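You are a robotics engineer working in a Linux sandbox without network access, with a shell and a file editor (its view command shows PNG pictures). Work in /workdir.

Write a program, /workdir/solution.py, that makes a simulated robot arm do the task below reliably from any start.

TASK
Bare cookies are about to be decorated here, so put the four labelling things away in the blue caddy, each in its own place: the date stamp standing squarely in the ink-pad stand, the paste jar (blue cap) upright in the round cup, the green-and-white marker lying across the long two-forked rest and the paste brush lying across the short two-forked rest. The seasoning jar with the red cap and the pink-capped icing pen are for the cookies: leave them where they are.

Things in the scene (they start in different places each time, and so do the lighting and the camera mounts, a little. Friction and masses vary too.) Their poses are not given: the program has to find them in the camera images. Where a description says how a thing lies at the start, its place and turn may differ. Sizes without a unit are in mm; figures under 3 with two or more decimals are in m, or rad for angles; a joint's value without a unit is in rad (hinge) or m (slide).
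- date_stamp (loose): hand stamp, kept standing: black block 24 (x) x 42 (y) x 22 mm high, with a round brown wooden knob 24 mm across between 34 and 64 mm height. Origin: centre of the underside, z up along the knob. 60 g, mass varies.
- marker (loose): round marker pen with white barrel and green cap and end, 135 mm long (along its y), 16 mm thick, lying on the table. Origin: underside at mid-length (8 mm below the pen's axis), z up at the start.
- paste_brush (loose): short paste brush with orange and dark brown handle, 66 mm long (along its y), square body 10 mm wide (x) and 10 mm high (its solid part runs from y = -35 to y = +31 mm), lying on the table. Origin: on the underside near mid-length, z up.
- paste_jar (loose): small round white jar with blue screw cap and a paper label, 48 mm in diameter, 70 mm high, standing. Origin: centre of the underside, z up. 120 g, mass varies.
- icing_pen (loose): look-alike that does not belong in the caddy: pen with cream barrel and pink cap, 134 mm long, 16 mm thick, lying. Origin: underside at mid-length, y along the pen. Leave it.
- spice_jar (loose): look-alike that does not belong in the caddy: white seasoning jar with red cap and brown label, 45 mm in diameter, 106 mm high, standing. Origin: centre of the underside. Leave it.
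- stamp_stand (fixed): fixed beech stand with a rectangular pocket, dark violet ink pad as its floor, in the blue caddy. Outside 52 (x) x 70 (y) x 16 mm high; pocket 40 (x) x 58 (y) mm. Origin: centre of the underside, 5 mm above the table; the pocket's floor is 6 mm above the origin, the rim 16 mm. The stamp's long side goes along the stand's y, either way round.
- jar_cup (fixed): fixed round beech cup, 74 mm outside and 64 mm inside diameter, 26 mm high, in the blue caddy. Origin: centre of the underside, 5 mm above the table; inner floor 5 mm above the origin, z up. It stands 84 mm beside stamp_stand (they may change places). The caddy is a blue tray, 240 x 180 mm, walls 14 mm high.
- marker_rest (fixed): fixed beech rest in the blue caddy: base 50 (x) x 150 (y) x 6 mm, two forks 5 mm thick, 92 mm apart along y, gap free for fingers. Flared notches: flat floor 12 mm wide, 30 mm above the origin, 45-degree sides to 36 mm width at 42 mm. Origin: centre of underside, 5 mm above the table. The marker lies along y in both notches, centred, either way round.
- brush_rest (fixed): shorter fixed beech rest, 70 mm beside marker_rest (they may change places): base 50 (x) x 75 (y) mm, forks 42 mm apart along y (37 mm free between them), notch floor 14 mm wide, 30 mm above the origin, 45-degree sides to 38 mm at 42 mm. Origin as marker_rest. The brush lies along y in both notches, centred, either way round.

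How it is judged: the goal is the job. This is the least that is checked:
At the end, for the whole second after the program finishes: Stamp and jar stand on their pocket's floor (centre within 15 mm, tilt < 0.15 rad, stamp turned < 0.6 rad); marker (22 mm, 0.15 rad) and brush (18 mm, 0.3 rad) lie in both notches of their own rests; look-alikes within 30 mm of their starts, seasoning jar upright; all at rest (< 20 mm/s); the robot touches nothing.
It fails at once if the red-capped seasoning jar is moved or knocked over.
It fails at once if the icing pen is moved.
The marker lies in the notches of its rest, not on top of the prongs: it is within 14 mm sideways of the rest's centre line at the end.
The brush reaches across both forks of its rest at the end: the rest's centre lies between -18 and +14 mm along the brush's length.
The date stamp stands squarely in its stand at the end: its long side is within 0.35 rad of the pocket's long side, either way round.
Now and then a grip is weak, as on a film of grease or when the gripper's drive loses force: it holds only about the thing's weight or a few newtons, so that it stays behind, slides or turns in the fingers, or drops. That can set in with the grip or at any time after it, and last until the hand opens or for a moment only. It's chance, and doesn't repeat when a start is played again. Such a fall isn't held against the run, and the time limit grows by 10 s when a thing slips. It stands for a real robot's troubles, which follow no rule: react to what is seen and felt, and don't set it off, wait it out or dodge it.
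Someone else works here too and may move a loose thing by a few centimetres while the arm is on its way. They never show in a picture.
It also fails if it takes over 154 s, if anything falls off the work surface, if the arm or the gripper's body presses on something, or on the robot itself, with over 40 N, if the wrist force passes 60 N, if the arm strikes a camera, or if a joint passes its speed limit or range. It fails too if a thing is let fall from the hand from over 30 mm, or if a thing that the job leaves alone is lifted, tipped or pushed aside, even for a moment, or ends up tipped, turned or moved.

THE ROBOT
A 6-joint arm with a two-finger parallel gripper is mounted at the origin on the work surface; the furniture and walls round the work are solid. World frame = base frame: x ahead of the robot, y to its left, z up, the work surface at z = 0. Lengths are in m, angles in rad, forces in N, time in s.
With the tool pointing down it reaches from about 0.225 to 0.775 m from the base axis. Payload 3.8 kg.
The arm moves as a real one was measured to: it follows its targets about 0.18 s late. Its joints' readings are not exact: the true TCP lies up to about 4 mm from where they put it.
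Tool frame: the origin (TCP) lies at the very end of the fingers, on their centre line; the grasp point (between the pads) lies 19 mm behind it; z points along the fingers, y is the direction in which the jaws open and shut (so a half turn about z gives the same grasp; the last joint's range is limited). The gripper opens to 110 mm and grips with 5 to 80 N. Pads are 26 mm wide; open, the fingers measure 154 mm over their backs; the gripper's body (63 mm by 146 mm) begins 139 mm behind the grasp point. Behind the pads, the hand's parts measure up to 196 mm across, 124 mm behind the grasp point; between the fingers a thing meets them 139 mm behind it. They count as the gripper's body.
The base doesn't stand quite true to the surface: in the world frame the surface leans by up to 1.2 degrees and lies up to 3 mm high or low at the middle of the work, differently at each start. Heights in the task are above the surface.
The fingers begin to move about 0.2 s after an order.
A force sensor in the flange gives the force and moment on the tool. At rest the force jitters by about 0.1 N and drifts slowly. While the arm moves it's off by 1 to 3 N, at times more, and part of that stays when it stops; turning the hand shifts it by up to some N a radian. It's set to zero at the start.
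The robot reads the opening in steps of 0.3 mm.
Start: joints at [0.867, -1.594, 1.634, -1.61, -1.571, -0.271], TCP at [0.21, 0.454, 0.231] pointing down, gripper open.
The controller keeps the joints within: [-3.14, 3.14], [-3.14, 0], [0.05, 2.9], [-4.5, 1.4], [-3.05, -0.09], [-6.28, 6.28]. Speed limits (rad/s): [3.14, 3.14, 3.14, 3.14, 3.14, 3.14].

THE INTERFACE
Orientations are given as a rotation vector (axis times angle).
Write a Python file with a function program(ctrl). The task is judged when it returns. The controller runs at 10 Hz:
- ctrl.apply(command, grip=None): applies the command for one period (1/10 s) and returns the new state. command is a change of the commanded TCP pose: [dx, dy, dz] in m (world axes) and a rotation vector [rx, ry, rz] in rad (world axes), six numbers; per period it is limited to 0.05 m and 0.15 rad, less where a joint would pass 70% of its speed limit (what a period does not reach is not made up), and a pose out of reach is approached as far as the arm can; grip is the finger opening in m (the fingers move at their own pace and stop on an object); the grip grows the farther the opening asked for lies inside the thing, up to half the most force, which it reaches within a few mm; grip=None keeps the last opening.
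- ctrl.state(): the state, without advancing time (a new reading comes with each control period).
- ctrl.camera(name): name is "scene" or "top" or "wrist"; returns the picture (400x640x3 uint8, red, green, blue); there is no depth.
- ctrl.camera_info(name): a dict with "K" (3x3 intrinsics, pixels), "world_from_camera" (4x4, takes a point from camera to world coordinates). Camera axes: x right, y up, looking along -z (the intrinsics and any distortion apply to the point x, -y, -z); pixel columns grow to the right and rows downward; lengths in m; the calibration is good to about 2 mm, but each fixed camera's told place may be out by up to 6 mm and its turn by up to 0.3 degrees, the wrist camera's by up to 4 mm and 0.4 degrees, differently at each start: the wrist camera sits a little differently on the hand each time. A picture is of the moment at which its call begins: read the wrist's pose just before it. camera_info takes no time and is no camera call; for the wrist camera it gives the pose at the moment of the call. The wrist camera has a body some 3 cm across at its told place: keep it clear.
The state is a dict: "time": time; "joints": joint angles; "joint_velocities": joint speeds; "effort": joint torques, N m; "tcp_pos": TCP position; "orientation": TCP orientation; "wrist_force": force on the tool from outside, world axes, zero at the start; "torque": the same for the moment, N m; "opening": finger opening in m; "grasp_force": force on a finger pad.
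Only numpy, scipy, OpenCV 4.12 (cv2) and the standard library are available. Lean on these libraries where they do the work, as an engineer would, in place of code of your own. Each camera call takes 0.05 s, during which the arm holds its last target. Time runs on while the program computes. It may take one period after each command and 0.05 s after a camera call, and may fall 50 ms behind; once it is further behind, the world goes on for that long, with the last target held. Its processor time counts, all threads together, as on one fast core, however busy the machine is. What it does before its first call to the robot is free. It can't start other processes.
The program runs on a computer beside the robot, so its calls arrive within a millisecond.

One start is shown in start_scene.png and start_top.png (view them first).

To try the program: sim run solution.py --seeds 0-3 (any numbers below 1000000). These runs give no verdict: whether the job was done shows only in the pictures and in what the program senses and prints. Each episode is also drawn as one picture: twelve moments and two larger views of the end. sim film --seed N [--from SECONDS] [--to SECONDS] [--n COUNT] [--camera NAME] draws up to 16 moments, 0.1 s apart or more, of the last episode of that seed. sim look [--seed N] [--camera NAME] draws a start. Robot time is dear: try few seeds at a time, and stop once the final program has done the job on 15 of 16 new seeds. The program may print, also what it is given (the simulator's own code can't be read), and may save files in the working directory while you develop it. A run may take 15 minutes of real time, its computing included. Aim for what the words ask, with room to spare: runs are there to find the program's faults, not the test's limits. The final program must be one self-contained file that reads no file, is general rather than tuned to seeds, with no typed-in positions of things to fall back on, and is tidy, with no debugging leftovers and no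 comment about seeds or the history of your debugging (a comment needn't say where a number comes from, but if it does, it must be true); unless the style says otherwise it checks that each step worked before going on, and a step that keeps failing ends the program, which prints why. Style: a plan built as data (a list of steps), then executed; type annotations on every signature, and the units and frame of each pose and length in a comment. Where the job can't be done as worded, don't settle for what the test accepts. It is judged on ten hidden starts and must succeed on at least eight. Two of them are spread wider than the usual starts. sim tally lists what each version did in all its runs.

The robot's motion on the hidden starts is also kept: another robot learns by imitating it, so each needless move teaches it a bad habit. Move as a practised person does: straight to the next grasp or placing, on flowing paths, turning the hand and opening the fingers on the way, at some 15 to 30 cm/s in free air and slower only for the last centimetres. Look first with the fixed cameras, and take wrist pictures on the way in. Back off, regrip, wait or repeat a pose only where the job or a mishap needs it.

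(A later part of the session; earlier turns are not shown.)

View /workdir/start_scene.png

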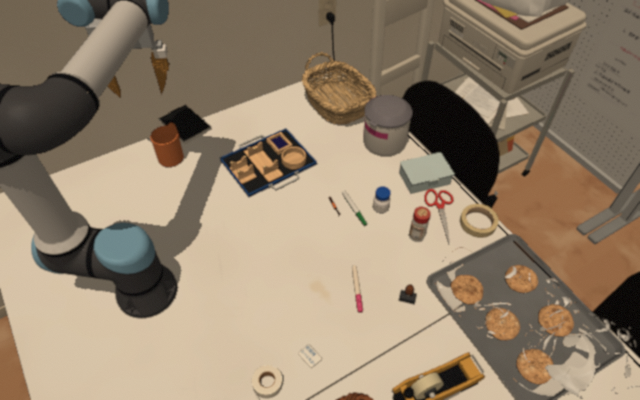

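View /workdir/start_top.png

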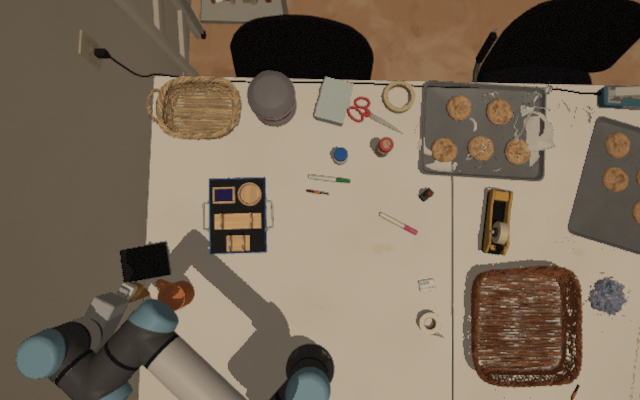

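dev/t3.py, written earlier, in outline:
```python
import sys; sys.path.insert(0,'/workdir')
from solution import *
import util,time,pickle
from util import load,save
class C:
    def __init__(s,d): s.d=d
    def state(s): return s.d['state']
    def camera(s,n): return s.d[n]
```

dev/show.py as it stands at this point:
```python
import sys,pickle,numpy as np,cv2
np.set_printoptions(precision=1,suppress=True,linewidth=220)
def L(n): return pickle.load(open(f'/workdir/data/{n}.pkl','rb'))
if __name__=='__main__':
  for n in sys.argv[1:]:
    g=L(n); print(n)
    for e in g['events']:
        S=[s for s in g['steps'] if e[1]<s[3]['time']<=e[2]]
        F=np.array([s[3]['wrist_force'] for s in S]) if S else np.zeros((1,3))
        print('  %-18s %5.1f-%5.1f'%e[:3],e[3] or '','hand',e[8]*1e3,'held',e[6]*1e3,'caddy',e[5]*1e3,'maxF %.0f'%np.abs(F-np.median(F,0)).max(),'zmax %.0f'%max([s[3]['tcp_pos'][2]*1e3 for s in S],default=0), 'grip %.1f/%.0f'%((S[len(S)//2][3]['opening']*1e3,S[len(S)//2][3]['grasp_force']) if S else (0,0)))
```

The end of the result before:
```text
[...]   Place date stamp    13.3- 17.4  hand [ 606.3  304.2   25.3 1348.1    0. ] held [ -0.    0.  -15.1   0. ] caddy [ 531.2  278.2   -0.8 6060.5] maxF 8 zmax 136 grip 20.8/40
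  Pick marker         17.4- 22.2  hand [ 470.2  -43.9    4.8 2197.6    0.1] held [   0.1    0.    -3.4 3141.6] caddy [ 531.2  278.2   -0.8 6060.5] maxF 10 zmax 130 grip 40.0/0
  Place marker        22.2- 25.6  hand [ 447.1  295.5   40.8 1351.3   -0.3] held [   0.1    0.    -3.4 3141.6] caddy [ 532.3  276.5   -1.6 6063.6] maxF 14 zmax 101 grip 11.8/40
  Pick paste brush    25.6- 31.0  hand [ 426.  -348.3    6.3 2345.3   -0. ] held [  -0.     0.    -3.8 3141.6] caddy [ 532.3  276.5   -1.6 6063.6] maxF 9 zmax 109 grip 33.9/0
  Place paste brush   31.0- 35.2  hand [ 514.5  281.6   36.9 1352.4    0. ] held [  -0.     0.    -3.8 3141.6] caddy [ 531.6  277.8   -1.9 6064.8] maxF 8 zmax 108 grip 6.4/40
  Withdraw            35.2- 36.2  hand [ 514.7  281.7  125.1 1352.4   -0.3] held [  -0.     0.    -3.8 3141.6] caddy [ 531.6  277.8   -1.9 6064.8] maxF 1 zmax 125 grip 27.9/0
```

```bash
cd /workdir/dev; cat > t5.py <<'E'
from t3 import *
from show import L
np.set_printoptions(precision=1)
def shots(g,tag):
    mount=g['events'][0][9]; out=[]
    for t,n,s,i,im in g['pics']:
        if t==tag and n=='wrist':
            a=Arm(C(dict(state=s,wrist=im,wrist_info=i))); a.mount=mount; out.append((a.wrist_shot(),s,im))
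    return out
def draw(sh,im,m,p,c,h):
    f=find_edges(sh,m.edges,p,3)
    f_=400/(2*h); A=np.array([[f_,0,200-c[0]*f_],[0,f_,200-c[1]*f_]]); o=cv2.warpAffine(np.where(np.isnan(sh.rgb),im*.7+(60,0,60),im).clip(0,255).astype(np.uint8),A,(400,400),flags=cv2.INTER_CUBIC)
    for u,v,w in zip(f.pixels,sh.pixels(transform(p,f.points)),f.weights):
        cv2.circle(o,tuple((A@np.r_[v,1]).round().astype(int)),1,(0,255,255),-1)
        if w: cv2.circle(o,tuple((A@np.r_[u,1]).round().astype(int)),1,(255,0,0),-1)
    return o
if __name__=='__main__':
  I=[]
  for n in sys.argv[1:]:
    g=L(n); print(n,[(t[0],round(t[2]*1e3,1)) for t in g['touch']]); lay=LAYOUTS[g['events'][0][7]]; cad=g['events'][-1][5]
    for e in g['events']:
        if e[0].startswith('Pick'):
            th=[t for t in THINGS if t.name in e[0]][0]; p=e[4][th.name]; m=th.model
        elif e[0].startswith('Place'): m=lay.model;p=cad
        else: continue
        print(e[0],p*1e3)
        for k,(sh,s,im) in enumerate(shots(g,e[0])):
            r=fit(sh,m,roughly(p,.003,.02,.05))
            print('    %.2f'%s['time'],s['tcp_pos']*1e3,(r.estimate.pose-p*(1,1,0,1))*1e3,'sz %.1f view %.2f agree %.2f'%(np.sqrt(r.estimate.covariance[2,2])*1e3,r.in_view,r.agreement))
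            if k==3:
                c=sh.pixels(transform(p,m.patches[0].points.mean(0)[None])[0]) if 'Pick' in e[0] else np.array([320,200])
                I.append(draw(sh,im,m,r.estimate.pose,c,70 if 'Pick' in e[0] else 260))
  I+=[I[0]*0]*(-len(I)%4)
  save('../m.png',np.vstack([np.hstack(I[i:i+4]) for i in range(0,len(I),4)]))
E
python3 t5.py a_2552 a_8223
```

View /workdir/m.png

```text
a_2552 [('Pick marker', np.float64(-5.6)), ('Pick paste brush', np.float64(-6.0))]
Pick paste jar [ 705.2  117.5    5.5 -129.4]
    2.22 [538.1 227.2 168.9] [-3.6 -3.1  2.3 -5.5] sz 1.6 view 1.00 agree 1.00
    2.57 [606.  180.8 155.6] [-3.4 -1.3  4.8 -4.2] sz 1.6 view 1.00 agree 0.97
    2.92 [670.8 137.3 132.2] [-1.1 -0.   6.8 -2.1] sz 1.4 view 0.94 agree 1.00
    3.27 [701.9 117.4  88.1] [1.  0.1 9.  6.8] sz 1.2 view 1.00 agree 0.94
    3.62 [704.4 117.   54.8] [1.8 0.7 9.6 4.6] sz 1.0 view 1.00 agree 0.88
Place paste jar [455.3 253.3  -5.4  35.7]
    5.17 [687.  135.5  86.6] [ 1.2  2.2 -1.9 35.9] sz 3.7 view 0.09 agree 0.92
    5.52 [632.7 189.  111.1] [ -1.1   2.1 -10.1  51.2] sz 1.3 view 0.19 agree 0.96
    5.87 [573.1 247.3 116.9] [-0.8  2.  -4.4 -0.1] sz 0.8 view 0.39 agree 0.64
    6.22 [528.4 290.6  96. ] [-0.4  1.2 -5.9  4.1] sz 0.6 view 0.45 agree 0.66
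    6.57 [521.8 296.3  62.5] [-0.7  1.1 -6.4  7.1] sz 0.6 view 0.35 agree 0.76
    7.62 [522.  296.6  45.8] [-1.   1.7 -5.3 -5.1] sz 0.6 view 0.41 agree 0.77
Pick date stamp [ 522.1   32.7   -1.8 2290.2]
    8.87 [527.8 184.5 141.3] [ -0.4   1.1  -1.7 -11. ] sz 1.9 view 1.00 agree 0.72
    9.22 [523.2 144.9 138. ] [-0.5  0.1 -4.9  1.5] sz 1.9 view 1.00 agree 0.89
    9.57 [520.1  95.8 127.2] [ 0.2  0.4 -2.9  2.3] sz 2.0 view 1.00 agree 0.92
    9.92 [522.5  40.5  94. ] [ 0.  -0.2 -2.5  2. ] sz 1.4 view 1.00 agree 1.00
    10.27 [522.3  32.9  46.8] [ 0.1 -0.3 -0.9 -6.4] sz 1.1 view 1.00 agree 0.91
    10.62 [522.1  32.6  24.4] [ 0.1 -0.2 -0.9 -3. ] sz 1.0 view 1.00 agree 0.80
Place date stamp [455.3 253.3  -5.4  35.7]
    11.57 [521.9  32.7  23.6] [ 0.   0.  -5.4  0. ] sz 20.0 view 0.00 agree 0.00
    11.92 [523.   49.7  69. ] [ 0.   0.  -5.4  0. ] sz 20.0 view 0.00 agree 0.00
    12.27 [524.6 117.7  93.4] [ 0.2  0.1 -3.7 -2.6] sz 4.5 view 0.11 agree 0.71
    12.62 [526.1 189.8  86. ] [ 1.3  0.6 -2.2 -5.6] sz 1.2 view 0.30 agree 0.82
    12.97 [525.9 211.8  52.8] [-0.2  1.1 -4.6 -5.7] sz 0.6 view 0.39 agree 0.70
    13.32 [525.8 212.5  34.8] [-0.5  1.1 -3.  -4.9] sz 0.8 view 0.37 agree 0.72
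    13.97 [525.9 212.6  26.3] [-0.6  1.4 -4.2 -4. ] sz 0.6 view 0.43 agree 0.75
Pick marker [ 524.8 -395.9   -7.7 4160.8]
    16.12 [ 527.3 -157.   117.7] [ 0.   0.  -7.7  0. ] sz 20.0 view 0.00 agree 0.00
    16.47 [ 527.3 -241.8  111.4] [ 0.   0.  -7.7  0. ] sz 20.0 view 0.00 agree 0.00
    16.82 [ 527.5 -324.7   98.4] [-1.  -1.6 -9.6 -1.6] sz 1.7 view 1.00 agree 1.00
    17.17 [ 525.3 -387.5   55.6] [-0.2 -0.3 -8.5  1.1] sz 1.3 view 1.00 agree 1.00
    17.52 [ 524.4 -396.5   16.7] [-0.1 -0.  -6.9 -0.1] sz 1.0 view 1.00 agree 1.00
Place marker [455.3 253.3  -5.4  35.7]
    21.67 [427.8   9.1 103.3] [ 0.   0.  -5.4  0. ] sz 20.0 view 0.00 agree 0.00
    22.02 [407.7  91.5 108.5] [-0.   0.1 -4.  -0.3] sz 5.5 view 0.01 agree 1.00
    22.37 [388.  172.8 108.8] [-0.  -1.4 -3.8 -1.8] sz 1.0 view 0.24 agree 0.84
    22.72 [372.  236.8  87.7] [ 0.1 -1.3 -4.1 -2.2] sz 0.6 view 0.65 agree 0.76
    23.07 [368.4 248.   56.2] [ 0.  -1.1 -4.  -3.2] sz 0.4 view 0.66 agree 0.77
    23.92 [367.8 249.4  35.8] [ 0.1 -0.8 -4.3 -2.1] sz 0.4 view 0.57 agree 0.79
Pick paste brush [ 473.2 -148.4   -0.6 3370.2]
    25.17 [412.   97.6 101.6] [ 0.   0.  -0.6  0. ] sz 20.0 view 0.00 agree 0.00
    25.52 [431.3  28.8  95.1] [ -2.5   1.7   3.9 -21.7] sz 1.8 view 1.00 agree 0.73
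    25.87 [448.2 -40.3  86.6] [  4.7  -5.8 -20.6 -23.9] sz 2.5 view 1.00 agree 0.69
    26.22 [ 468.1 -114.1   65.1] [-0.1  0.5  0.1 17.2] sz 3.3 view 0.69 agree 0.71
    26.57 [ 474.  -145.7   37.7] [ 1.  -0.1 -3.5 -2.8] sz 2.9 view 1.00 agree 0.60
    26.92 [ 473.5 -148.2   17.6] [ 1.3  0.1 -4.9 -3.9] sz 2.1 view 1.00 agree 0.62
Place paste brush [455.3 253.3  -5.4  35.7]
    30.87 [459.6  15.3  87.4] [ -0.3  -0.4 -14.   -3. ] sz 4.7 view 0.11 agree 0.79
    31.22 [453.   87.1  94.4] [ 0.8  0.5 -3.1  3.9] sz 6.7 view 0.07 agree 1.00
    31.57 [446.3 165.9  98.1] [ 0.5  0.1 -5.9 -1.7] sz 1.0 view 0.18 agree 0.96
    31.92 [439.8 236.5  82.7] [ 0.2 -0.2 -5.7  0.2] sz 0.4 view 0.59 agree 0.86
    32.27 [438.  251.8  50.3] [ 0.   0.  -5.4  0. ] sz 0.3 view 0.62 agree 0.85
    33.22 [438.5 252.8  37.2] [ 0.   0.  -5.2 -0.2] sz 0.3 view 0.62 agree 0.85
a_8223 [('Pick marker', np.float64(2.3)), ('Pick paste brush', np.float64(3.8))]
Pick paste jar [ 604.7 -234.2    6.5  -44.7]
    2.79 [489.3 -40.3 163.8] [0.  0.  6.5 0. ] sz 20.0 view 0.00 agree 0.00
    3.14 [ 530.6 -114.1  153.3] [0.  0.  6.5 0. ] sz 20.0 view 0.00 agree 0.00
    3.49 [ 570.7 -185.5  135.4] [-1.6 -0.6  6.6  0. ] sz 6.3 view 0.38 agree 0.92
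    3.84 [ 595.4 -230.4   95.4] [-0.5 -0.3  7.  -0.4] sz 1.0 view 1.00 agree 1.00
    4.19 [ 601.6 -234.4   70.5] [-0.2 -0.3  6.1  1.7] sz 0.9 view 1.00 agree 0.97
    4.54 [ 604.2 -234.4   53.8] [-0.2 -0.3  5.6  0.7] sz 0.8 view 1.00 agree 0.94
Place paste jar [ 531.6  277.8   -1.9 6064.8]
    6.89 [595.2  27.6 127.9] [ 2.5  1.1  1.5 -1.8] sz 1.5 view 0.14 agree 0.94
    7.24 [591.9 112.4 126.3] [ 1.5  0.8 -2.4  0.6] sz 0.7 view 0.67 agree 0.81
    7.59 [590.6 191.  110.6] [ 1.   0.4 -1.4  0.4] sz 0.3 view 0.98 agree 0.88
    7.94 [589.5 221.5  74.1] [ 0.7  0.6 -1.3 -2.2] sz 0.3 view 0.82 agree 0.79
    8.29 [589.  222.6  51.1] [ 0.5  0.8 -1.4 -2.2] sz 0.3 view 0.76 agree 0.74
    9.04 [589.5 222.8  49.2] [ 0.5  0.8 -1.6 -3.2] sz 0.3 view 0.75 agree 0.77
Pick date stamp [ 458.6 -214.9    3.6 2609.1]
    10.89 [502.  -64.4 137.8] [0.  0.  3.6 0. ] sz 20.0 view 0.00 agree 0.00
    11.24 [ 477.3 -144.7  128.4] [ 0.  -0.   3.7  8.8] sz 13.3 view 0.09 agree 1.00
    11.59 [ 458.4 -205.2   98.8] [-0.1 -0.4  3.1 10.3] sz 1.6 view 1.00 agree 0.81
    11.94 [ 457.3 -214.6   73.4] [-0.  -0.5  3.3  0.2] sz 1.4 view 1.00 agree 0.78
    12.29 [ 458.6 -215.5   52.5] [-0.1 -0.2  3.6 -0.9] sz 1.1 view 1.00 agree 0.75
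    12.64 [ 458.6 -215.3   30.6] [-0.2  0.1  4.4 -0.5] sz 1.0 view 1.00 agree 0.69
Place date stamp [ 531.6  277.8   -1.9 6064.8]
    15.09 [547.   91.2 136.4] [ 2.1  1.4 -6.4  5.1] sz 1.4 view 0.33 agree 0.81
    15.44 [571.  173.1 135.6] [ 0.9  0.1 -1.1  2.9] sz 0.4 view 0.84 agree 0.94
    15.79 [593.8 252.5 128.9] [ 0.8  0.5 -0.1 -0. ] sz 0.4 view 0.88 agree 0.94
    16.14 [606.1 299.4  81.9] [-0.2  0.5 -0.7 -2.7] sz 0.5 view 0.44 agree 0.73
    16.49 [606.7 304.4  45.9] [-0.4  0.3 -0.7 -5.1] sz 0.5 view 0.38 agree 0.75
    17.44 [606.3 304.2  25.3] [-0.2  1.1  3.2 -2.9] sz 0.5 view 0.38 agree 0.75
Pick marker [ 470.1  -43.8    1.4 5339. ]
    18.99 [532.  116.3 123. ] [0.  0.  1.4 0. ] sz 20.0 view 0.00 agree 0.00
    19.34 [500.7  38.7 108.9] [-0.6 -0.8  2.  -2.3] sz 4.7 view 0.45 agree 1.00
    19.69 [475.  -25.3  71.4] [ 0.3 -1.8 -1.5 -1. ] sz 1.8 view 1.00 agree 1.00
    20.04 [469.7 -43.4  28.9] [-0.3 -0.1  1.8  1.6] sz 1.3 view 1.00 agree 1.00
    20.39 [470.2 -44.7  11.3] [-0.4  0.5  2.7  1.2] sz 1.1 view 1.00 agree 0.97
Place marker [ 531.6  277.8   -1.9 6064.8]
    23.14 [464.4  50.7  83.4] [ 2.6 -0.2 -7.7 38.5] sz 1.6 view 0.27 agree 0.59
    23.49 [458.3 134.   96.7] [ 1.9 -0.5 -4.   2.4] sz 0.6 view 0.65 agree 0.83
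    23.84 [453.7 216.5 101.1] [ 1.4 -1.5 -2.2  2.6] sz 0.4 view 0.94 agree 0.82
    24.19 [448.9 283.3  84.7] [ 1.1 -1.4 -1.1 -0.6] sz 0.5 view 0.78 agree 0.78
    24.54 [447.4 294.9  56.2] [ 0.6 -1.3 -1.8 -0.5] sz 0.4 view 0.70 agree 0.79
    25.59 [447.1 295.5  40.8] [ 0.6 -1.3 -2.1  2.5] sz 0.4 view 0.69 agree 0.73
Pick paste brush [ 426.  -348.3    2.5 5486.9]
    27.74 [ 431.  -123.7   91.3] [0.  0.  2.5 0. ] sz 20.0 view 0.00 agree 0.00
    28.09 [ 427.4 -208.5   85.4] [0.  0.  2.5 0. ] sz 20.0 view 0.00 agree 0.00
    28.44 [ 423.9 -291.    71.9] [ -1.2  -0.6   2.6 -10.1] sz 5.7 view 0.09 agree 1.00
    28.79 [ 421.2 -341.8   39.9] [-1.4  1.3  7.9 -0.3] sz 1.2 view 1.00 agree 1.00
    29.14 [ 423.9 -347.7   17.6] [-0.5  0.7  4.7  0.1] sz 1.0 view 1.00 agree 0.98
Place paste brush [ 531.6  277.8   -1.9 6064.8]
    33.09 [487.6  78.6 103.4] [ 2.5  0.9 -4.5 -0.7] sz 2.1 view 0.20 agree 0.96
    33.44 [499.5 162.7 107.5] [ 1.2 -0.7 -2.2  2.1] sz 0.5 view 0.71 agree 0.80
    33.79 [511.1 243.7  99.4] [ 0.6 -0.5 -1.7 -1. ] sz 0.3 view 0.91 agree 0.83
    34.14 [515.1 279.4  68. ] [ 0.1 -0.1 -1.9 -0.4] sz 0.3 view 0.64 agree 0.84
    34.49 [514.8 281.3  47.6] [-0.  -0.  -1.9  0. ] sz 0.3 view 0.60 agree 0.82
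    35.24 [514.5 281.6  36.9] [-0.1  0.1 -1.6 -0.1] sz 0.3 view 0.61 agree 0.81
```

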